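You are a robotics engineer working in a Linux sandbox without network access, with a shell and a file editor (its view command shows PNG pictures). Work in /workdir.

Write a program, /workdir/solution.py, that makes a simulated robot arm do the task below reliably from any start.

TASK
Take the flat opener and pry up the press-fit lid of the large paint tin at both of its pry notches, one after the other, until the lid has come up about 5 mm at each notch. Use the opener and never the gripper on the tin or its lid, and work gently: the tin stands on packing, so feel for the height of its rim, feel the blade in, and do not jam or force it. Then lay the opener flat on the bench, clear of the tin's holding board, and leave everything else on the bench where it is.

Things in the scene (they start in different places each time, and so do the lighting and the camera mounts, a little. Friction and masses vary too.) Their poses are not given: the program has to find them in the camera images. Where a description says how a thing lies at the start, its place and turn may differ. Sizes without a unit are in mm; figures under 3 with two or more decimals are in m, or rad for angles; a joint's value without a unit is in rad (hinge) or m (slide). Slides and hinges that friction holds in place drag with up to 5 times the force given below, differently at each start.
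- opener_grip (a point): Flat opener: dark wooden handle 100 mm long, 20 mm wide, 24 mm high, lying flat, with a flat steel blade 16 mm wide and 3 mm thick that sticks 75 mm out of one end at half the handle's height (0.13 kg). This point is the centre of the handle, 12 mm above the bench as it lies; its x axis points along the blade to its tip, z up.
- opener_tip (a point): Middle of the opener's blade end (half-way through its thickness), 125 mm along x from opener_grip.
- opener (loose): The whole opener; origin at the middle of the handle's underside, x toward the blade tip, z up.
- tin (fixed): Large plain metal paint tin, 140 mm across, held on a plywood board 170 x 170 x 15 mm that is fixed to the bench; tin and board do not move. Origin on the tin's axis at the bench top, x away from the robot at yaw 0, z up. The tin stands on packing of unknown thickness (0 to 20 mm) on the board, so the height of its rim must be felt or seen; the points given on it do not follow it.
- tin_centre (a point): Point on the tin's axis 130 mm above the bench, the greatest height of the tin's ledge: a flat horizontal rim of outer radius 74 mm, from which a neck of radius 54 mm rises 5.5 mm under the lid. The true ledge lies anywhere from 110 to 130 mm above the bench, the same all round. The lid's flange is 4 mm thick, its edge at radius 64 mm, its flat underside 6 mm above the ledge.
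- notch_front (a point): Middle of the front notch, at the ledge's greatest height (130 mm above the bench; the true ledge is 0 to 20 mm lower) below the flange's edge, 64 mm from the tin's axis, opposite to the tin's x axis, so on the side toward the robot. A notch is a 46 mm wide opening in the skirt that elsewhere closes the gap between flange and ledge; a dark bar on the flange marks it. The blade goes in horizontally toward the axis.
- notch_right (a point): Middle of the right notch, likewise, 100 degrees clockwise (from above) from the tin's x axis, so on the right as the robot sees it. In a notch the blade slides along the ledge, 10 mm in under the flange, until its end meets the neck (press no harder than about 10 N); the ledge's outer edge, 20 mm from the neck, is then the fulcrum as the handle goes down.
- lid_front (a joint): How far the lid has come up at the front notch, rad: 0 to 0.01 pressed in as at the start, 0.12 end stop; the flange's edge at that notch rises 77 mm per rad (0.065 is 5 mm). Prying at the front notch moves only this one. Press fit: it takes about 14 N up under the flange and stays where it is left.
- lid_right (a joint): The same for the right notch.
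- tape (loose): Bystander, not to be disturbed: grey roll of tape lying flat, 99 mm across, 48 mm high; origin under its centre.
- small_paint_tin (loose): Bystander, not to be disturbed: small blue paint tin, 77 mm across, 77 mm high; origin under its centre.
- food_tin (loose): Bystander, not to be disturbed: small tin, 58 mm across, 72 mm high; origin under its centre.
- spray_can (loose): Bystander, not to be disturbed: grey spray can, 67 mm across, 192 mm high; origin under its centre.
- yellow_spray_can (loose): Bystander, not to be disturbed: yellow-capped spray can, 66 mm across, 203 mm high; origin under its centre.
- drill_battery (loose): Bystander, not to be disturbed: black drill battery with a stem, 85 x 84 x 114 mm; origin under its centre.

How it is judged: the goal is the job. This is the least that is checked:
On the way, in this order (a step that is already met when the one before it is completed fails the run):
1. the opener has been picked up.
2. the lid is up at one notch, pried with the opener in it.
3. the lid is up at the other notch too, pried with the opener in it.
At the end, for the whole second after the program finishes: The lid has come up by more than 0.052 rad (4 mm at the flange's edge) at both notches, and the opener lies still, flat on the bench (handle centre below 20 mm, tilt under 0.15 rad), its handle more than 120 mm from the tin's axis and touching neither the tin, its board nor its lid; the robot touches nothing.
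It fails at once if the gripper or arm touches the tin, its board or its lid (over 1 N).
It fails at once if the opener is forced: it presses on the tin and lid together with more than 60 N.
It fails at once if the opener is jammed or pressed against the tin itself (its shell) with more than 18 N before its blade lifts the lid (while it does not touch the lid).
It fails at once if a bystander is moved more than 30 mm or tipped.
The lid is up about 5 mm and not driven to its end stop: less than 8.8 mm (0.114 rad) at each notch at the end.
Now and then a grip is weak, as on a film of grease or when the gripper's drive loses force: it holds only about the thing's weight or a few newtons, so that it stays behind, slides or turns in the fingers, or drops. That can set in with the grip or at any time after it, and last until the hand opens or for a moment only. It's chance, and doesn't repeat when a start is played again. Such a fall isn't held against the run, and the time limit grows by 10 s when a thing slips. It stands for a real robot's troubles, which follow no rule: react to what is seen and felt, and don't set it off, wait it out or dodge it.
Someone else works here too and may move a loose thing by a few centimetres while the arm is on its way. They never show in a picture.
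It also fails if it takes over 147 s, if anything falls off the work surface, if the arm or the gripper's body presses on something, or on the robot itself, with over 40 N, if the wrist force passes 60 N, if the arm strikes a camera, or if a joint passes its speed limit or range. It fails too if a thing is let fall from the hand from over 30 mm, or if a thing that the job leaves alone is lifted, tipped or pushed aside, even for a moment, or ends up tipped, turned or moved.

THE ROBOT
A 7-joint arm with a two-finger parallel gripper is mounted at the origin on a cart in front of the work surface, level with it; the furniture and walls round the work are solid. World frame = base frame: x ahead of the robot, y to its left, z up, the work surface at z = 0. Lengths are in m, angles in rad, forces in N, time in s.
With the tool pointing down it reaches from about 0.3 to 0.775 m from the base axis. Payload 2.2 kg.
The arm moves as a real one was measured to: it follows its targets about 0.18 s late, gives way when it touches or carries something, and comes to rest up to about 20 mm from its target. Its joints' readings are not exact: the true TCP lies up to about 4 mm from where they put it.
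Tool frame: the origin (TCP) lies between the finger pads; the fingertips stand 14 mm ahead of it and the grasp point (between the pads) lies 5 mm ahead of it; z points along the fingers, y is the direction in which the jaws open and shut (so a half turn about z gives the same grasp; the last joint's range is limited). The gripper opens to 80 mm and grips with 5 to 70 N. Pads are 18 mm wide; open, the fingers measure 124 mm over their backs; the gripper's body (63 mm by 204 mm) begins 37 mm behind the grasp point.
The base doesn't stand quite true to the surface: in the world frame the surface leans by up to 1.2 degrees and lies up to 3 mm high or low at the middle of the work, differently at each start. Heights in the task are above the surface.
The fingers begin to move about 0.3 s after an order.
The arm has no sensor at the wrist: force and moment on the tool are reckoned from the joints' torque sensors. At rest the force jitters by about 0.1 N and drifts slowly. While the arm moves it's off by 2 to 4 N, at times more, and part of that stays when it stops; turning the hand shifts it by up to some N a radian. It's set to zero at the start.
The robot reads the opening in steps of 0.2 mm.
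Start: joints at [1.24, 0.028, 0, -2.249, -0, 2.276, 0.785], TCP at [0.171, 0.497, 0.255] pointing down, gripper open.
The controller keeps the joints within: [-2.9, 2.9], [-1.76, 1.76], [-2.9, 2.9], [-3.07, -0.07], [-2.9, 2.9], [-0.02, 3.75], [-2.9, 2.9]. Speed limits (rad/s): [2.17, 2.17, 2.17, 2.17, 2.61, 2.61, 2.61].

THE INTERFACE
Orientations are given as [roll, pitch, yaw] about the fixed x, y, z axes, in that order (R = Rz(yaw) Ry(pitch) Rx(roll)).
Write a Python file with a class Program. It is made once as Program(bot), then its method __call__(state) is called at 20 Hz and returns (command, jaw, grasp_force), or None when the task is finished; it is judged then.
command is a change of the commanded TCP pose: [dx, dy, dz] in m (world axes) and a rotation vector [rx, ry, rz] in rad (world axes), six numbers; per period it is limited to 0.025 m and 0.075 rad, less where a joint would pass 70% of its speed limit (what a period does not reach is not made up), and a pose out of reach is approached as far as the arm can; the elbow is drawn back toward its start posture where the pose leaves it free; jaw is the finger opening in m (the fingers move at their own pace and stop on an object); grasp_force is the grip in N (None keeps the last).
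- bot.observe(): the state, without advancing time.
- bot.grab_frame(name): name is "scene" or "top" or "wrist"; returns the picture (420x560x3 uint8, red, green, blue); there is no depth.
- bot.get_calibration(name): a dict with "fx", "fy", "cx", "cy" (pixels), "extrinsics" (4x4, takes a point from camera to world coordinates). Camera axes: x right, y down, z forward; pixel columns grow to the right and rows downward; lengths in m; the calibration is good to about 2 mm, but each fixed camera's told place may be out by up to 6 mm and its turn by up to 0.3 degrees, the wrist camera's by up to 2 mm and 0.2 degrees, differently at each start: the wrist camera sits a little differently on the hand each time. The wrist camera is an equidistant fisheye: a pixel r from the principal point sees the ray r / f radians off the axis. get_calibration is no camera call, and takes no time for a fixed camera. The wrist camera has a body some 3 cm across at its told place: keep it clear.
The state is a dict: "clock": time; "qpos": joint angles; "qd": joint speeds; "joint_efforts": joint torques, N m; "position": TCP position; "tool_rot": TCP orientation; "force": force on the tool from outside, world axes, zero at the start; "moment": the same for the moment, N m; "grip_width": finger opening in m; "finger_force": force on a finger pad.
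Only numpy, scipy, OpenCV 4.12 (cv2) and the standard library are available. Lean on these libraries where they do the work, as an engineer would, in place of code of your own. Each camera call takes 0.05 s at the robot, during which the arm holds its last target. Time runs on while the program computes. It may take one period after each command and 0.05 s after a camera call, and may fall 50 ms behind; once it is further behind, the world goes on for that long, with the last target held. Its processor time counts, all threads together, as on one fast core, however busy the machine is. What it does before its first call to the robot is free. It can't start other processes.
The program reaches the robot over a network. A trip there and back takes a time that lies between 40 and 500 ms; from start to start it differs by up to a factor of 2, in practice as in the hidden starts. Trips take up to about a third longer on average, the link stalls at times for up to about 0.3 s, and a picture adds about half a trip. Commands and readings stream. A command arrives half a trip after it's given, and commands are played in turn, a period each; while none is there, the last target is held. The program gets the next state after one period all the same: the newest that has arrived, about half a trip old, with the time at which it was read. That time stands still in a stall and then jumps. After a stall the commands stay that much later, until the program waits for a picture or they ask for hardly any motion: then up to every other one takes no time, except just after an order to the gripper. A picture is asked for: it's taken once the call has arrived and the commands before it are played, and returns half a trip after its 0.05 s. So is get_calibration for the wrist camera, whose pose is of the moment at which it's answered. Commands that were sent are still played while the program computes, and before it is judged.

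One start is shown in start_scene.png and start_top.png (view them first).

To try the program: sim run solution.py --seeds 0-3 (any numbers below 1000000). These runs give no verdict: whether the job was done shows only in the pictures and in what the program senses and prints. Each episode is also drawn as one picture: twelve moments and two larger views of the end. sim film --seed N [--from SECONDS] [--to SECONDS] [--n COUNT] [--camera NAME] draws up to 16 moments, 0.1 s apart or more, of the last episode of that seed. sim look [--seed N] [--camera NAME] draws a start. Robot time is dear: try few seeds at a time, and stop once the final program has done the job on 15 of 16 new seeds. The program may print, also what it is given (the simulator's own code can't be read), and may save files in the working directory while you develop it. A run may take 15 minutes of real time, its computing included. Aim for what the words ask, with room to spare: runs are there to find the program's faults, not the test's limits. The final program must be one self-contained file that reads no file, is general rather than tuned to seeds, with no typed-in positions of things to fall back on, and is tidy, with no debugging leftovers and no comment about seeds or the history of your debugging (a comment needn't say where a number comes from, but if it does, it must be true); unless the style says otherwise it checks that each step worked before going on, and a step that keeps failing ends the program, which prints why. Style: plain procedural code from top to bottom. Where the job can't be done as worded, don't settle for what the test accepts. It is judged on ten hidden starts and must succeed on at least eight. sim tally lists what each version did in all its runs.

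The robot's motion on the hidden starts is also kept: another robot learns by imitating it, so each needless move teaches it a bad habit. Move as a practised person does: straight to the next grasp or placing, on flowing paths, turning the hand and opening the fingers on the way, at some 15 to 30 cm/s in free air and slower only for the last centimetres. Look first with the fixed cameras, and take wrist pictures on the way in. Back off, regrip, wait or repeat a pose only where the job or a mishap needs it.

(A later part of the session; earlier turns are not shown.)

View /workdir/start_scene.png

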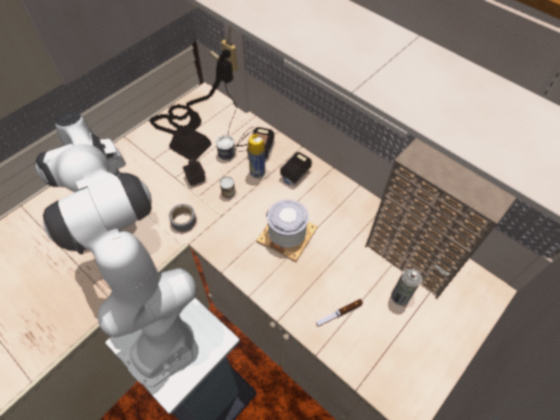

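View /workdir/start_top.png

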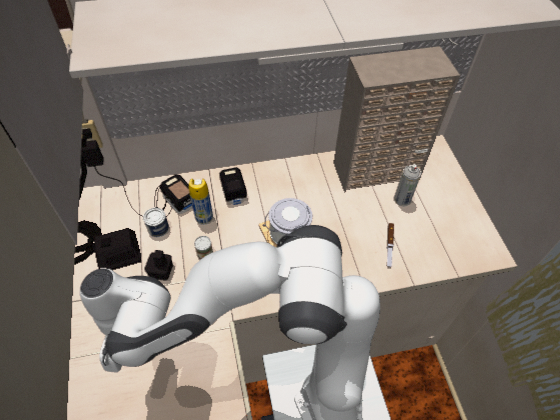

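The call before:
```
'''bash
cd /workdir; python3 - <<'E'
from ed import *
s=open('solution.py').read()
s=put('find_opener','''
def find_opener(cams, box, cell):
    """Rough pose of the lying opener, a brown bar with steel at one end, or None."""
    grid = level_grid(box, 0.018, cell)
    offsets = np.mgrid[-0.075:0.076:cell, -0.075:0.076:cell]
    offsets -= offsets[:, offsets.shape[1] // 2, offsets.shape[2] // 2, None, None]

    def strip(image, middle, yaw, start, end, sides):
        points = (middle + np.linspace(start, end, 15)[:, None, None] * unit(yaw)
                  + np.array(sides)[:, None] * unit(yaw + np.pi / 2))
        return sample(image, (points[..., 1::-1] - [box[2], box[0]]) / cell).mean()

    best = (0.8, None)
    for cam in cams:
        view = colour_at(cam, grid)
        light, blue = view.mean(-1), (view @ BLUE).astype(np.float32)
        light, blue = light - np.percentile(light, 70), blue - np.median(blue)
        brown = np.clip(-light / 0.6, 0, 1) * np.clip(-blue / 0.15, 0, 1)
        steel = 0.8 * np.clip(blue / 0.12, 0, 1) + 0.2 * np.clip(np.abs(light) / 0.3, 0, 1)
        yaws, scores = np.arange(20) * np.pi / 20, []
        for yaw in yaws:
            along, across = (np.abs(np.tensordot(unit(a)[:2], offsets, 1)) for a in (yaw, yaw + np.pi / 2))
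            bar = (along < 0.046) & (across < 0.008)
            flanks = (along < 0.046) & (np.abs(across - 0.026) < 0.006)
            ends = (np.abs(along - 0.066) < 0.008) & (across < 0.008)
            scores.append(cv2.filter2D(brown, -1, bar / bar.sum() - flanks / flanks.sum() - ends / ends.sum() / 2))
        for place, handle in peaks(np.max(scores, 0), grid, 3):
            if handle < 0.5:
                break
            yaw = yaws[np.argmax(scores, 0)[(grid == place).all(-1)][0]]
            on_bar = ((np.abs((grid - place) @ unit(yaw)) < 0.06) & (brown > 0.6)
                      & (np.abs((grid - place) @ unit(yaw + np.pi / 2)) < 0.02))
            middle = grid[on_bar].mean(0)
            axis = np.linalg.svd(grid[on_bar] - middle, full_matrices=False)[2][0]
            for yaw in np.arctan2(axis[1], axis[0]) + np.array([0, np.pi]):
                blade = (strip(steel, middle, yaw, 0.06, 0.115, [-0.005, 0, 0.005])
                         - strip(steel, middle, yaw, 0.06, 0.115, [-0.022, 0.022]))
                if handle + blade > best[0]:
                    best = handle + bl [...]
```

View /workdir/z.png

```text
0 [ 0.537 -0.06   0.112 -0.59 ] [ 0.495 -0.421  2.785] skew -0.15 lean 0.10[0.213 0.026 0.014 0.021]
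1 [ 0.62   0.041  0.12  -0.31 ] [ 0.589 -0.257 -1.555] skew 0.00 lean 0.20 193 0.023 0.014 0.021]
2 [ 0.658 -0.089  0.116 -0.09 ] [ 0.468 -0.229 -0.903] skew 0.00 lean 0.30 .19  0.023 0.014 0.021]
3 [0.584 0.068 0.12  0.45 ] [ 0.535 -0.329  1.797] skew 0.00 lean 0.10 L 0.9 0.023 0.014 0.021]
4 [ 0.549 -0.035  0.124  0.11 ] [ 0.463 -0.267  1.91 ] skew -0.00 lean 0.10[0.191 0.024 0.014 0.021]
5 [ 0.638  0.074  0.112 -0.09 ] [ 0.441 -0.491  2.094] skew 0.00 lean 0.10 0.2   0.024 0.014 0.022]
6 [ 0.632  0.176  0.12  -0.11 ] [ 0.482 -0.237  1.163] skew 0.00 lean 0.30 0.193 0.023 0.014 0.021]
7 [ 0.633  0.01   0.124 -0.47 ] [ 0.575 -0.233  4.145] skew 0.00 lean 0.30 195 0.024 0.014 0.022]
8 [0.594 0.096 0.112 0.33 ] [ 0.616 -0.182  3.908] skew 0.20 lean 0.30 L 0.0.023 0.014 0.021]
9 [0.561 0.084 0.112 0.37 ] [ 0.597 -0.272 -1.733] skew 0.00 lean 0.10 L 0.0.023 0.017 0.023]
10 [ 0.598  0.097  0.116 -0.35 ] [ 0.436 -0.403 -0.257] skew 0.00 lean 0.20.202 0.023 0.014 0.021]
11 [ 0.641 -0.004  0.12  -0.641] [ 0.469 -0.34   2.18 ] skew 0.00 lean 0.10[0.196 0.024 0.015 0.021]
12 [0.621 0.105 0.124 0.23 ] [ 0.455 -0.313  2.285] skew 0.00 lean 0.10 L 094 0.023 0.014 0.022]
13 [ 0.645  0.081  0.124 -0.11 ] [ 0.44  -0.225 -0.504] skew 0.00 lean 0.30.202 0.023 0.015 0.022]
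14 [ 0.574 -0.068  0.116  0.23 ] [ 0.463 -0.422  1.944] skew 0.00 lean 0.10[0.188 0.023 0.014 0.021]
15 [ 0.636  0.072  0.112 -0.19 ] [ 0.535 -0.23   3.617] skew 0.35 lean 0.30.202 0.023 0.014 0.022]
16 [ 0.666 -0.082  0.112  0.11 ] [ 0.397 -0.322  0.967] skew 0.00 lean 0.4593 0.024 0.015 0.023]
17 [ 0.605  0.014  0.12  -0.03 ] [ 0.413 -0.303  0.311] skew 0.00 lean 0.30.205 0.024 0.014 0.022]
18 [ 0.553 -0.002  0.116 -0.641] [ 0.502 -0.293  1.295] skew 0.00 lean 0.30[0.192 0.024 0.014 0.022]
19 [ 0.612 -0.009  0.112 -0.69 ] [ 0.375 -0.21  -0.015] skew 0.00 lean 0.30.205 0.024 0.014 0.022]
20 [0.599 0.065 0.12  0.23 ] [ 0.47  -0.225  4.16 ] skew 0.00 lean 0.30 L 0 0.024 0.014 0.022]
21 [ 0.646  0.059  0.128 -0.17 ] [ 0.511 -0.169 -1.768] skew 0.00 lean 0.30.192 0.024 0.014 0.022]
22 [ 0.636 -0.     0.112 -0.17 ] [ 0.599 -0.213  3.362] skew -0.40 lean 0.1 [0.209 0.025 0.014 0.022]
23 [ 0.518 -0.028  0.12   0.21 ] [ 0.437 -0.331  1.439] skew 0.00 lean 0.10[0.203 0.024 0.015 0.022]
24 [0.533 0.125 0.12  0.45 ] [ 0.399 -0.241 -0.328] skew 0.00 lean 0.30 L 0 0.024 0.014 0.022]
25 [ 0.576  0.057  0.112 -0.09 ] [ 0.483 -0.303  0.781] skew 0.00 lean 0.30[0.2   0.024 0.015 0.023]
26 [0.556 0.019 0.116 0.37 ] [ 0.517 -0.417  3.039] skew -0.40 lean 0.10 L 203 0.024 0.015 0.022]
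27 [0.528 0.057 0.112 0.35 ] [ 0.509 -0.223  4.846] skew 0.00 lean 0.30 L 0 0.024 0.014 0.022]
28 [ 0.641  0.017  0.12  -0.31 ] [ 0.482 -0.416  2.841] skew -0.20 lean 0.1 [0.208 0.024 0.015 0.023]
29 [ 0.498  0.039  0.112 -0.09 ] [ 0.574 -0.435  2.576] skew 0.20 lean 0.10 [0.207 0.024 0.015 0.022]
30 [0.532 0.136 0.116 0.05 ] [ 0.55  -0.217 -1.526] skew 0.00 lean 0.30 L 0 0.024 0.014 0.022]
31 [0.521 0.083 0.112 0.33 ] [ 0.5   -0.261  1.417] skew -0.00 lean 0.30 L 207 0.024 0.015 0.023]
seed 1: ran (56.98 s, 0.57 s of it while the program computed)
  peaks (forces smoothed over 0.04 s; joint_speed as a share of its limit): {'wrist_N': 9.89, 'joint_speed': 0.52}
    DBG pry [ 0.0038  0.0004 -0.0094 -0.0078  0.1963  0.    ] [-0.8  2.6  0.1] [-0.6 -0.5 -8.1] 0.0058654684036751874 0.008188355719157629 0.02125721822236234 0.3942186244290425
    DBG pry [-0.0005  0.0005 -0.0017 -0.0062  0.0178  0.    ] [-0.6  2.3  0.3] [ 2.2 -0.4  0.4] None 0.004985175724355186 0.021238984563070874 0.39527003183134884
    Done. The lid is up by 5.9 mm (front), 5.0 mm (right)
    done at 49.4 lag 11
    after right [-0.9  1.9  0. ] 0.003980770582427909
    after front [-3.7  2.5  1.9] 0.005250754380078133
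    key 1.4411
1 run
open_notch.insert.glide 12.63 T  -57.9   5.3   54.6 |  0.208  M  -61.7   5.0   53.7 |  0.233 -0.006 -0.003 trim [ 3.7 -1.4  4.7] F [-6.7 -1.4  0.4] My 0.01 w 19.5 69
open_notch.insert.glide 12.89 T  -62.5   3.0   43.5 |  0.106  M  -61.6   4.7   53.7 |  0.233 -0.005 -0.003 trim [ 4.9 -1.1  4.7] F [-6.8 -1.3  0.2] My 0.02 w 19.5 69
open_notch.insert.glide 13.12 T  -67.0   0.7   29.1 |  0.003  M  -61.2   4.0   53.8 |  0.234 -0.005 -0.003 trim [ 5.9 -0.9  4.7] F [-7.2 -0.9 -0.2] My 0.06 w 19.5 69
open_notch.insert.glide 13.40 T  -68.5   0.0   18.5 | -0.030  M  -60.5  -0.6   49.2 |  0.155 -0.000 -0.003 trim [ 6.1 -0.6  4.7] F [-5.7 -0.2 -0.1] My -0.07 w 19.5 69
open_notch.insert.feel 13.66 T  -68.5  -0.0   12.3 | -0.030  M  -62.7  -3.1   37.1 |  0.048  0.000 -0.005 trim [ 6.  -0.4  4.7] F [-4.8  0.5  0.5] My -0.28 w 19.5 69
open_notch.insert.feel 13.91 T  -68.5  -0.0    6.1 | -0.030  M  -62.8  -3.7   23.1 | -0.014  0.000 -0.004 trim [ 5.7 -0.1  4.7] F [-6.1  0.9 -0.9] My -0.24 w 19.5 69
open_notch.insert.feel 14.12 T  -68.5  -0.0    2.3 | -0.030  M  -64.0  -3.4   14.9 | -0.027  0.001 -0.007 trim [ 5.   0.4  4.7] F [-5.8  0.9 -0.1] My -0.34 w 19.5 69
open_notch.insert.feel 14.35 T  -68.5  -0.0   -0.2 | -0.030  M  -65.2  -1.1   10.5 | -0.028  0.006 -0.009 trim [ 4.4  0.8  4.7] F [-6.   0.3  0.3] My -0.34 w 19.5 69
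open_notch.insert.feel 14.64 T  -68.5  -0.0   -2.2 | -0.030  M  -66.4   0.2    4.6 | -0.027  0.009 -0.011 trim [ 3.9  0.8  4.7] F [-6.5  1.  -0. ] My -0.30 w 19.5 69
open_notch.insert.feel 14.91 T  -68.5  -0.0   -4.2 | -0.030  M  -66.4   1.2    3.0 | -0.024  0.010 -0.011 trim [ 3.5  0.6  4.7] F [-6.8  0.8  1. ] My -0.28 w 19.5 69
open_notch.insert.feel 15.12 T  -67.3  -0.0   -5.4 | -0.030  M  -66.5   1.2    2.6 | -0.024  0.004 -0.008 trim [ 3.2  0.3  4.7] F [-6.5 -0.2  0.8] My -0.29 w 19.7 39
open_notch.insert.feel 15.38 T  -64.2  -0.0   -5.4 | -0.030  M  -68.5   0.2   -2.1 | -0.031 -0.007 -0.003 trim [ 3.2  0.2  4.7] F [-5.9  0.3 -0.6] My -0.28 w 19.5 70
open_notch.insert.feel 15.64 T  -60.9   0.0   -5.4 | -0.030  M  -68.4  -0.7   -4.8 | -0.034 -0.003  0.002 trim [ 3.2  0.2  4.7] F [-6.5  0.1 -1.1] My -0.21 w 19.5 70
open_notch.insert.feel 15.88 T  -57.9   0.0   -5.4 | -0.030  M  -65.3  -3.1   -5.1 | -0.034 -0.004  0.004 trim [ 3.2  0.8  4.7] F [-8.3  0.1 -1.8] My -0.07 w 19.5 70
open_notch.insert.feel 16.12 T  -55.8  -0.0   -5.4 | -0.030  M  -62.8  -2.9   -6.3 | -0.034 -0.002  0.004 trim [ 3.2  1.4  4.7] F [-8.8 -0.8 -1.5] My -0.09 w 19.5 70
open_notch.insert.feel 16.37 T  -53.8   0.0   -5.4 | -0.030  M  -58.0  -2.5   -6.3 | -0.030 -0.003  0.005 trim [ 3.2  2.   4.7] F [-9.1 -1.2 -1.6] My -0.06 w 19.5 70
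open_notch.insert.feel 16.66 T  -51.8   0.0   -5.4 | -0.030  M  -54.6  -1.4   -6.4 | -0.027 -0.003  0.006 trim [ 3.2  2.5  4.7] F [-9.5 -1.1 -1. ] My -0.09 w 19.5 70
open_notch.pry 16.91 T  -51.6  -0.2   -7.7 | -0.024  M  -54.4  -0.5   -6.6 | -0.030 -0.002  0.004 trim [ 3.2  2.6  4.7] F [-10.6  -1.9  -0.8] My 0.16 w 19.5 70
open_notch.pry 17.13 T  -52.7  -0.5   -9.7 |  0.026  M  -54.3  -0.1   -6.8 | -0.033 -0.001  0.002 trim [ 3.2  2.6  4.7] F [-11.8  -2.2  -0. ] My 0.34 w 19.5 70
open_notch.pry 17.38 T  -52.0  -0.6   -9.8 |  0.101  M  -54.3   0.0   -7.0 | -0.036 -0.000  0.000 trim [ 3.2  2.6  4.7] F [-12.   -2.1   0.3] My 0.43 w 19.5 70
open_notch.pry 17.62 T  -50.7  -0.6   -9.6 |  0.176  M  -54.2   1.9   -7.7 | -0.021  0.003  0.002 trim [ 3.2  2.6  4.7] F [-12.9  -3.    5.1] My 0.62 w 19.5 70
open_notch.pry 17.87 T  -49.2  -0.7   -9.2 |  0.251  M  -53.9   2.4   -5.7 |  0.049  0.005  0.001 trim [ 3.2  2.6  4.7] F [-11.1  -0.3   5.7] My 0.54 w 19.5 70
open_notch.pry 18.15 T  -47.9  -0.7   -9.0 |  0.309  M  -53.5   3.2   -4.4 |  0.138  0.008 -0.001 trim [ 3.2  2.6  4.7] F [-12.   -1.4   6.9] My 0.69 w 19.5 70
open_notch.pry 18.39 T  -47.4  -0.7   -8.7 |  0.344  M  -53.4   3.9   -3.2 |  0.212  0.010 -0.002 trim [ 3.2  2.6  4.7] F [-13.   -1.8   7.8] My 0.75 w 19.5 70
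open_notch.pry 18.65 T  -47.4  -0.7   -8.5 |  0.366  M  -54.0   4.3   -0.8 |  0.285  0.014 -0.001 trim [ 3.2  2.6  4.7] F [-10.6  -0.1   2.7] My 0.67 w 19.5 70
open_notch.pry 18.90 T  -47.4  -0.7   -8.2 |  0.383  M  -54.5   4.5   -0.9 |  0.327  0.015 -0.000 trim [ 3.2  2.6  4.7] F [-11.6  -1.4   4.1] My 0.84 w 19.5 70
open_notch.pry 19.15 T  -47.5  -0.7   -8.0 |  0.394  M  -54.4   4.7   -0.9 |  0.353  0.012  0.002 trim [ 3.2  2.6  4.7] F [-12.9  -2.7   5.5] My 0.90 w 19.5 70
open_notch.pry.look 19.40 T  -47.5  -0.7   -8.0 |  0.394  M  -54.5   4.8   -0.8 |  0.370  0.009  0.005 trim [ 3.2  2.6  4.7] F [-12.4  -2.5   5.4] My 0.96 w 19.5 70
open_notch.withdraw.glide 20.27 T  -49.8  -0.6   -6.0 |  0.370  M  -55.1   4.9   -0.9 |  0.388  0.005  0.007 trim [ 3.2  2.6  4.7] F [-13.3  -3.1   4.9] My 0.98 w 19.5 70
open_notch.withdraw.glide 20.49 T  -58.9  -0.2   -0.1 |  0.276  M  -55.1   4.9   -0.9 |  0.388  0.005  0.007 trim [ 3.2  2.6  4.7] F [-13.2  -3.1   5. ] My 0.99 w 19.5 70
open_notch.withdraw.glide 20.75 T  -69.4  -0.0    3.2 |  0.168  M  -55.3   4.9   -1.1 |  0.387  0.003  0.008 trim [ 3.2  2.6  4.7] F [-12.4  -3.2   5. ] My 0.76 w 19.5 70
open_notch.withdraw.glide 21.00 T  -75.4  -0.0    3.4 |  0.108  M  -56.5   2.9   -1.2 |  0.322 -0.004  0.004 trim [ 3.2  2.6  4.7] F [-6.2 -1.  -2.4] My 0.38 w 19.5 70
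open_notch.withdraw 21.25 T  -77.3  -0.0    3.3 |  0.100  M  -61.6   0.7    0.1 |  0.215 -0.006 -0.006 trim [ 3.2  2.6  4.7] F [-4.9 -1.2 -3.5] My 0.25 w 19.5 70
lay_down.travel.glide 21.48 T  -89.9  11.2   13.1 |  0.082  M  -69.5   1.4    2.9 |  0.137 -0.006 -0.008 trim [ 3.2  2.6  4.7] F [-6.6 -0.5 -1.2] My 0.06 w 19.5 70
lay_down.travel.glide 21.76 T -127.0  44.4   -9.9 |  0.029  M  -72.5   1.9    3.5 |  0.110 -0.008 -0.004 trim [ 3.2  2.6  4.7] F [-5.5 -0.5 -1. ] My -0.06 w 19.5 70
lay_down.travel.glide 21.95 T -145.9  61.3  -34.7 |  0.001  M  -74.0   3.5    5.3 |  0.106 -0.009 -0.001 trim [ 3.2  2.6  4.7] F [-5.7 -1.7 -2.1] My -0.07 w 19.5 70
lay_down.feel  22.25 T -146.9  62.1  -45.5 |  0.000  M -102.1  29.9    4.7 |  0.066 -0.001  0.010 trim [ 3.2  2.6  4.7] F [-4.2 -1.9  0.8] My -0.31 w 19.5 70
lay_down.feel  22.50 T -146.9  62.1  -53.0 |  0.000  M -140.9  60.7  -18.5 |  0.016  0.008  0.005 trim [ 3.2  2.6  4.7] F [-6.5 -0.1  1.1] My -0.24 w 19.5 70
lay_down.feel  22.77 T -146.9  62.1  -60.5 |  0.000  M -149.7  65.2  -41.3 |  0.002  0.006  0.000 trim [ 3.2  2.6  4.7] F [-5.7  1.   0.8] My -0.38 w 19.5 70
lay_down.feel  23.00 T -146.9  62.1  -68.0 |  0.000  M -150.3  64.2  -49.0 |  0.001  0.004 -0.001 trim [ 3.2  2.6  4.7] F [-6.4  1.2  2. ] My -0.41 w 19.5 70
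lay_down.feel  23.27 T -146.9  62.1  -75.5 |  0.000  M -150.7  63.4  -55.1 |  0.001  0.001 -0.002 trim [ 3.2  2.6  4.7] F [-5.8  1.7  1.9] My -0.41 w 19.5 70
lay_down.feel  23.51 T -146.9  62.1  -83.0 |  0.000  M -150.6  63.4  -62.4 | -0.002 -0.001 -0.003 trim [ 3.2  2.6  4.7] F [-6.3  1.2  1.9] My -0.40 w 19.5 70
lay_down.feel  23.76 T -146.9  62.1  -90.5 |  0.000  M -148.7  65.0  -70.2 | -0.004 -0.003 -0.004 trim [ 3.2  2.6  4.7] F [-5.6  1.   1.1] My -0.38 w 19.5 70
lay_down.feel  24.00 T -146.9  62.1  -97.8 |  0.000  M -148.6  65.0  -77.8 | -0.005 -0.003 -0.003 trim [ 3.2  2.6  4.7] F [-5.5  1.3  0.7] My -0.35 w 19.5 70
lay_down.feel  24.26 T -146.9  62.1 -103.5 |  0.000  M -148.5  64.9  -85.4 | -0.005 -0.003 -0.003 trim [ 3.2  2.6  4.7] F [-6.5  0.5  1.3] My -0.35 w 19.5 70
lay_down.feel  24.51 T -146.9  62.1 -107.7 |  0.000  M -148.1  65.1  -91.7 | -0.004 -0.003 -0.002 trim [ 3.2  2.6  4.7] F [-7.1 -0.4  5.6] My 0.48 w 19.5 70
lay_down       24.75 T -146.9  62.1 -109.9 |  0.000  M -148.0  65.4  -92.2 | -0.005 -0.001 -0.001 trim [ 3.2  2.6  4.7] F [-6.7 -0.4  7.3] My 0.56 w 19.5 70
lay_down       25.00 T -146.9  62.1 -109.9 |  0.000  M -147.8  65.9  -93.1 | -0.005  0.001 -0.001 trim [ 3.2  2.6  4.7] F [-6.3 -1.3 10.5] My 0.95 w 19.5 70
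lay_down.feel  25.26 T -146.9  62.1 -112.7 |  0.000  M -147.3  65.4  -99.8 |  0.001 -0.001  0.001 trim [ 3.2  2.6  4.7] F [-6.3  1.4  2.6] My -0.25 w 20.0 6
lay_down.feel  25.48 T -146.9  62.1 -116.2 |  0.000  M -147.1  65.4 -103.7 |  0.001 -0.002  0.001 trim [ 3.2  2.6  4.7] F [-7.2  0.8  4.6] My 0.01 w 20.0 6
lay_down.feel  25.75 T -146.9  62.1 -119.7 |  0.000  M -147.1  65.4 -103.7 |  0.001 -0.002  0.001 trim [ 3.2  2.6  4.7] F [-7.3  0.8  6.1] My 0.12 w 20.0 6
lay_down.let_go 26.01 T -239.3  60.7 -103.5 | -0.234  M -239.5  64.1  -94.9 | -0.233 -0.002  0.000 trim [ 3.2  2.7  4.8] F [-8.2  0.5  8.9] My 0.45 w 20.0 6
lay_down.let_go 26.27 T -239.3  60.7  -98.7 | -0.234  M -239.5  64.1  -95.0 | -0.233 -0.002  0.000 trim [ 3.2  2.7  4.8] F [-8.9  0.  11.6] My 0.75 w 20.0 6
lay_down.let_go 26.49 T -239.3  60.7  -96.6 | -0.234  M -239.3  64.2  -94.9 | -0.232 -0.002  0.001 trim [ 3.2  2.7  4.8] F [-8.5  0.5  9.5] My 0.57 w 20.0 6
lay_down.let_go.glide 26.76 T -239.3  60.7  -80.3 | -0.228  M -239.5  64.1  -95.0 | -0.233 -0.002  0.000 trim [ 3.2  2.7  4.8] F [-6.4  0.9  1.9] My -0.21 w 35.9 0
lay_down.let_go.glide 27.00 T -239.3  60.7  -31.3 | -0.128  M -239.4  64.1  -94.8 | -0.232 -0.002  0.001 trim [ 3.2  2.7  4.8] F [-6.6  1.   1.6] My -0.17 w 58.1 0
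lay_down.let_go.glide 27.24 T -239.3  60.7   -7.0 | -0.028  M -238.3  64.8  -92.9 | -0.229 -0.001  0.003 trim [ 3.2  2.7  4.8] F [-6.7  0.5 -0. ] My -0.06 w 59.9 0
lay_down.let_go.glide 27.52 T -239.3  60.7   -1.7 | -0.002  M -233.3  67.2  -71.2 | -0.199  0.004  0.010 trim [ 3.2  2.7  4.8] F [-6.9 -0.4 -2.2] My 0.10 w 59.9 0
lay_down.look  27.77 T -239.3  60.7   -1.4 |  0.000  M -230.7  69.2  -21.2 | -0.086  0.008 -0.001 trim [ 3.2  2.7  4.8] F [-6.7  0.6  0.9] My 0.08 w 59.9 0
open_notch.insert.glide 33.97 T  -59.7   4.4   69.6 |  0.366  M  -59.7   4.7   66.3 |  0.364 -0.013  0.025 trim [ 2.  -1.5  3.3] F [-0.1  0.8 -1.5] My 0.02 w 19.5 70
open_notch.insert.glide 34.85 T  -61.5   3.5   61.6 |  0.285  M  -59.9   4.6   66.4 |  0.364 -0.013  0.025 trim [ 2.  -1.6  3.3] F [-0.7  0.2 -0.4] My -0.06 w 19.5 70
open_notch.insert.glide 35.10 T  -63.9   2.3   50.4 |  0.178  M  -59.8   4.6   66.4 |  0.364 -0.012  0.025 trim [ 2.1 -1.6  3.3] F [-0.8  0.3 -0.3] My -0.06 w 19.5 70
open_notch.insert.glide 35.35 T  -66.2   1.1   37.8 |  0.071  M  -59.8   4.8   64.2 |  0.334  0.003  0.015 trim [ 2.  -1.7  3.3] F [-0.9  0.6 -0.8] My -0.06 w 19.5 70
open_notch.insert.glide 35.60 T  -68.1   0.2   24.4 | -0.015  M  -57.9   6.2   54.1 |  0.236  0.010  0.012 trim [ 1.8 -1.9  3.3] F [-0.3  0.7 -0.5] My -0.29 w 19.5 70
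open_notch.insert.feel 35.83 T  -68.5   0.0   16.8 | -0.030  M  -59.8   5.6   43.3 |  0.139  0.012  0.012 trim [ 1.5 -2.1  3.3] F [ 2.3  1.8  0.8] My -0.64 w 19.5 70
open_notch.insert.feel 36.09 T  -68.5   0.0    9.6 | -0.030  M  -62.2   4.4   30.2 |  0.040  0.011  0.013 trim [ 1.3 -2.3  3.3] F [ 2.4  1.8  1. ] My -0.84 w 19.5 70
open_notch.insert.feel 36.31 T  -68.5   0.0    4.7 | -0.030  M  -61.9   3.2   19.5 | -0.007  0.010  0.010 trim [ 0.7 -2.6  3.3] F [ 2.   2.3  1.6] My -0.99 w 19.5 70
open_notch.insert.feel 36.60 T  -68.5   0.0    1.9 | -0.030  M  -65.1   3.0   10.7 | -0.023  0.005  0.012 trim [-0.  -3.   3.3] F [ 2.2  0.3  0.2] My -0.90 w 19.5 70
open_notch.insert.feel 36.85 T  -68.5   0.0   -0.1 | -0.030  M  -66.1   2.2    5.5 | -0.025  0.004  0.010 trim [-0.5 -3.5  3.3] F [ 1.4  0.5  0.6] My -0.90 w 19.5 70
open_notch.insert.feel 37.10 T  -68.5   0.0   -2.1 | -0.030  M  -66.4   1.4    2.7 | -0.025  0.004  0.008 trim [-0.9 -3.9  3.3] F [ 1.   0.8  2.8] My -0.93 w 19.5 70
open_notch.insert.feel 37.33 T  -68.5   0.0   -4.1 | -0.030  M  -66.6   0.7    2.7 | -0.024  0.004  0.005 trim [-1.4 -4.1  3.3] F [ 1.2  0.7  2.5] My -0.92 w 19.5 70
open_notch.insert.feel 37.61 T  -66.7  -0.0   -4.9 | -0.030  M  -66.7  -0.1    2.4 | -0.024  0.004  0.002 trim [-1.6 -4.2  3.3] F [ 1.4  1.2  3.1] My -0.92 w 19.5 70
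open_notch.insert.feel 37.85 T  -63.8  -0.0   -4.9 | -0.030  M  -66.8  -0.8    2.1 | -0.023  0.004 -0.001 trim [-1.6 -4.1  3.3] F [ 1.6  1.6  3.7] My -0.92 w 19.5 70
open_notch.insert.feel 38.06 T  -60.9  -0.0   -4.9 | -0.030  M  -66.7  -1.1    1.9 | -0.023  0.004 -0.003 trim [-1.6 -3.8  3.3] F [ 1.2  1.4  4.3] My -0.80 w 19.5 70
open_notch.insert.feel 38.36 T  -58.3   0.0   -4.9 | -0.030  M  -64.4  -1.9    1.9 | -0.023  0.003 -0.006 trim [-1.6 -3.5  3.3] F [-0.  -0.5  3.8] My -0.65 w 19.5 70
open_notch.insert.feel 38.58 T  -56.2   0.0   -4.9 | -0.030  M  -61.2  -2.6    1.9 | -0.023  0.005 -0.009 trim [-1.6 -2.9  3.3] F [-0.5 -0.4  3.5] My -0.58 w 19.5 70
open_notch.insert.feel 38.85 T  -54.2  -0.0   -4.9 | -0.030  M  -58.7  -3.0    2.0 | -0.024  0.005 -0.011 trim [-1.6 -2.3  3.3] F [-0.2 -0.8  3.9] My -0.62 w 19.5 70
open_notch.insert.feel 39.11 T  -52.2  -0.0   -4.9 | -0.030  M  -56.9  -3.0    2.0 | -0.026  0.005 -0.011 trim [-1.6 -1.6  3.3] F [ 0.2 -0.9  4.3] My -0.65 w 19.5 70
open_notch.insert.feel 39.35 T  -50.2  -0.0   -4.9 | -0.030  M  -55.0  -2.6    2.0 | -0.028  0.005 -0.011 trim [-1.6 -0.9  3.3] F [ 0.3 -1.   4. ] My -0.65 w 19.5 70
open_notch.insert.feel 39.60 T  -48.2  -0.0   -4.9 | -0.030  M  -53.4  -2.1    2.0 | -0.030  0.003 -0.009 trim [-1.6 -0.4  3.3] F [-0.3 -1.1  4.2] My -0.55 w 19.5 70
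open_notch.pry 39.82 T  -49.8  -1.0   -4.1 | -0.018  M  -53.4  -2.1    1.9 | -0.032  0.002 -0.007 trim [-1.6 -0.2  3.3] F [-0.9 -1.   4.1] My -0.39 w 19.5 70
open_notch.pry 40.08 T  -51.3  -1.8   -2.6 |  0.041  M  -53.3  -2.1    1.9 | -0.034 -0.001 -0.005 trim [-1.6 -0.2  3.3] F [-2.2 -1.3  4.2] My -0.19 w 19.5 70
open_notch.pry 40.33 T  -50.6  -2.0   -1.7 |  0.116  M  -53.4  -2.2    1.9 | -0.034 -0.003 -0.004 trim [-1.6 -0.2  3.3] F [-1.8 -0.5  4. ] My -0.22 w 19.5 70
open_notch.pry 40.58 T  -49.3  -2.1   -1.1 |  0.191  M  -53.5  -2.4    2.3 | -0.014 -0.011  0.001 trim [-1.6 -0.2  3.3] F [ 0.1  0.3  4.9] My -0.49 w 19.5 70
open_notch.pry 40.83 T  -47.9  -2.1   -0.6 |  0.266  M  -53.4  -3.0    3.2 |  0.057 -0.010  0.002 trim [-1.6 -0.2  3.3] F [ 2.1  1.   5.1] My -0.69 w 19.5 70
open_notch.pry 41.10 T  -46.8  -2.1   -0.3 |  0.324  M  -53.1  -3.6    4.5 |  0.144 -0.010  0.004 trim [-1.6 -0.2  3.3] F [ 0.9  0.6  5.9] My -0.54 w 19.5 70
open_notch.pry 41.34 T  -46.5  -2.1    0.0 |  0.359  M  -53.2  -3.3    6.0 |  0.218 -0.008  0.007 trim [-1.6 -0.2  3.3] F [ 0.1  1.1  6.7] My -0.14 w 19.5 70
open_notch.pry 41.60 T  -46.5  -2.1    0.3 |  0.380  M  -53.4  -3.0    7.2 |  0.290 -0.008  0.006 trim [-1.6 -0.2  3.3] F [-1.4  1.5  6. ] My 0.03 w 19.5 70
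open_notch.pry 41.84 T  -46.5  -2.1    0.5 |  0.393  M  -53.6  -2.7    8.2 |  0.336 -0.009  0.003 trim [-1.6 -0.2  3.3] F [-2.7  0.2  5. ] My 0.14 w 19.5 70
open_notch.pry.look 42.11 T  -46.5  -2.1    0.5 |  0.395  M  -53.8  -2.5    9.0 |  0.365 -0.010 -0.001 trim [-1.6 -0.2  3.3] F [-1.6 -0.9  3.8] My 0.18 w 19.5 70
open_notch.withdraw.glide 42.92 T  -49.0  -1.8    1.3 |  0.370  M  -53.9  -2.4    9.1 |  0.387 -0.008 -0.004 trim [-1.6 -0.2  3.3] F [-2.2  0.2  4.2] My 0.26 w 19.5 70
open_notch.withdraw.glide 43.18 T  -59.1  -0.7    3.2 |  0.267  M  -53.9  -2.4    9.1 |  0.387 -0.008 -0.004 trim [-1.6 -0.2  3.3] F [-2.1  0.2  4.1] My 0.25 w 19.5 70
open_notch.withdraw.glide 43.42 T  -70.0  -0.1    3.7 |  0.160  M  -54.1  -2.2    8.9 |  0.385 -0.005 -0.004 trim [-1.6 -0.2  3.3] F [-1.3  0.6  4.1] My 0.07 w 19.5 70
open_notch.withdraw.glide 43.69 T  -75.6  -0.0    3.3 |  0.105  M  -57.4   0.6    6.5 |  0.299  0.007 -0.004 trim [-1.6 -0.2  3.3] F [ 0.8 -1.  -1.2] My -0.07 w 19.5 70
open_notch.withdraw 43.92 T  -77.3   0.0    3.3 |  0.100  M  -61.3   1.5    4.6 |  0.225  0.008  0.004 trim [-1.6 -0.2  3.3] F [ 1.1 -0.7  0.5] My -0.40 w 19.5 70
lay_down.travel.glide 44.18 T  -97.1  -3.5   10.0 |  0.091  M  -70.8   2.0    2.7 |  0.135  0.006  0.009 trim [-1.6 -0.2  3.3] F [ 2.3 -0.3  0.3] My -0.58 w 19.5 70
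lay_down.travel.glide 44.42 T -150.2  -8.9  -16.7 |  0.056  M  -73.6   2.2    1.8 |  0.110  0.008  0.008 trim [-1.6 -0.2  3.3] F [ 2.8  0.7 -1.3] My -0.59 w 19.5 70
lay_down.travel.glide 44.68 T -163.5   5.5  -62.2 |  0.010  M  -80.0  -0.8    4.9 |  0.104  0.005  0.001 trim [-1.6 -0.2  3.3] F [ 3.8 -0.2 -3.5] My -0.58 w 19.5 70
lay_down.travel.glide 44.88 T -158.9  11.7  -85.2 |  0.000  M -108.4  -5.2    3.9 |  0.082 -0.003  0.001 trim [-1.6 -0.2  3.3] F [ 2.1 -0.7  0.8] My -0.77 w 19.5 70
lay_down.feel  45.17 T -158.8  11.7  -93.0 |  0.000  M -168.8  -2.3  -34.5 |  0.033 -0.003  0.003 trim [-1.6 -0.2  3.3] F [-0.6  0.1  1.5] My -0.60 w 19.5 70
lay_down.feel  45.43 T -158.8  11.7 -100.0 |  0.000  M -161.9  15.6  -79.2 |  0.004 -0.001  0.012 trim [-1.6 -0.2  3.3] F [ 3.3 -1.2 -0.2] My -1.01 w 19.5 70
lay_down.feel  45.68 T -158.8  11.7 -103.8 |  0.000  M -156.0  20.8  -92.8 | -0.000  0.002  0.015 trim [-1.6 -0.2  3.3] F [ 2.  -0.5 -0.2] My -0.88 w 19.5 70
lay_down.feel  45.93 T -158.8  11.7 -107.3 |  0.000  M -158.9  19.0  -96.1 | -0.003 -0.000  0.013 trim [-1.6 -0.2  3.3] F [ 2.1  0.9  0.4] My -0.87 w 19.5 70
lay_down.feel  46.19 T -158.8  11.7 -110.8 |  0.000  M -158.7  17.1 -102.6 | -0.004  0.003  0.013 trim [-1.6 -0.2  3.3] F [ 0.6  1.5 -0.5] My -0.77 w 19.5 70
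lay_down.feel  46.43 T -158.8  11.7 -114.3 |  0.000  M -158.8  16.2 -104.5 | -0.005  0.002  0.012 trim [-1.6 -0.2  3.3] F [ 0.8  1.9  1.9] My -0.58 w 19.5 70
lay_down.let_go 46.67 T -248.6  10.4  -99.1 | -0.371  M -248.5  14.5  -95.0 | -0.377  0.004  0.009 trim [-1.5 -0.2  3.9] F [ 0.6  2.2  4. ] My -0.24 w 19.5 70
lay_down.let_go 46.91 T -248.6  10.4  -96.9 | -0.371  M -248.4  14.0  -95.2 | -0.378  0.002  0.005 trim [-1.5 -0.2  3.9] F [ 1.   2.4  6.2] My -0.06 w 19.5 70
lay_down.let_go 47.17 T -248.6  10.4  -96.0 | -0.371  M -248.4  13.8  -95.2 | -0.378  0.002  0.004 trim [-1.5 -0.2  3.9] F [ 0.8  2.5  4.5] My -0.16 w 19.5 70
lay_down.let_go.glide 47.41 T -248.6  10.4  -80.3 | -0.362  M -248.4  13.8  -95.1 | -0.377  0.002  0.004 trim [-1.5 -0.2  3.9] F [ 0.6  1.3  1.2] My -0.65 w 37.7 0
lay_down.let_go.glide 47.68 T -248.6  10.4  -35.6 | -0.227  M -248.3  13.6  -94.7 | -0.377  0.002  0.003 trim [-1.5 -0.2  3.9] F [ 0.3  1.1  1. ] My -0.61 w 59.5 0
lay_down.let_go.glide 47.93 T -248.6  10.4  -10.7 | -0.076  M -247.6  12.2  -91.8 | -0.374 -0.001 -0.002 trim [-1.5 -0.2  3.9] F [ 1.2  0.6 -0.2] My -0.63 w 59.9 0
lay_down.let_go.glide 48.19 T -248.6  10.4   -2.5 | -0.013  M -245.2   6.8  -64.5 | -0.305 -0.007 -0.010 trim [-1.5 -0.2  3.9] F [ 2.3 -1.6 -0.9] My -0.54 w 59.9 0
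lay_down.look  48.43 T -248.6  10.4   -0.8 |  0.000  M -249.9   4.0  -21.7 | -0.137 -0.012 -0.008 trim [-1.5 -0.2  3.9] F [ 2.1 -0.3  0.2] My -0.19 w 59.9 0
lay_down.look  48.68 T -248.6  10.4   -0.8 |  0.000  M -253.7   7.5   -1.6 | -0.031 -0.011 -0.009 trim [-1.5 -0.2  3.9] F [-0.1  0.7 -1. ] My 0.11 w 59.9 0
```

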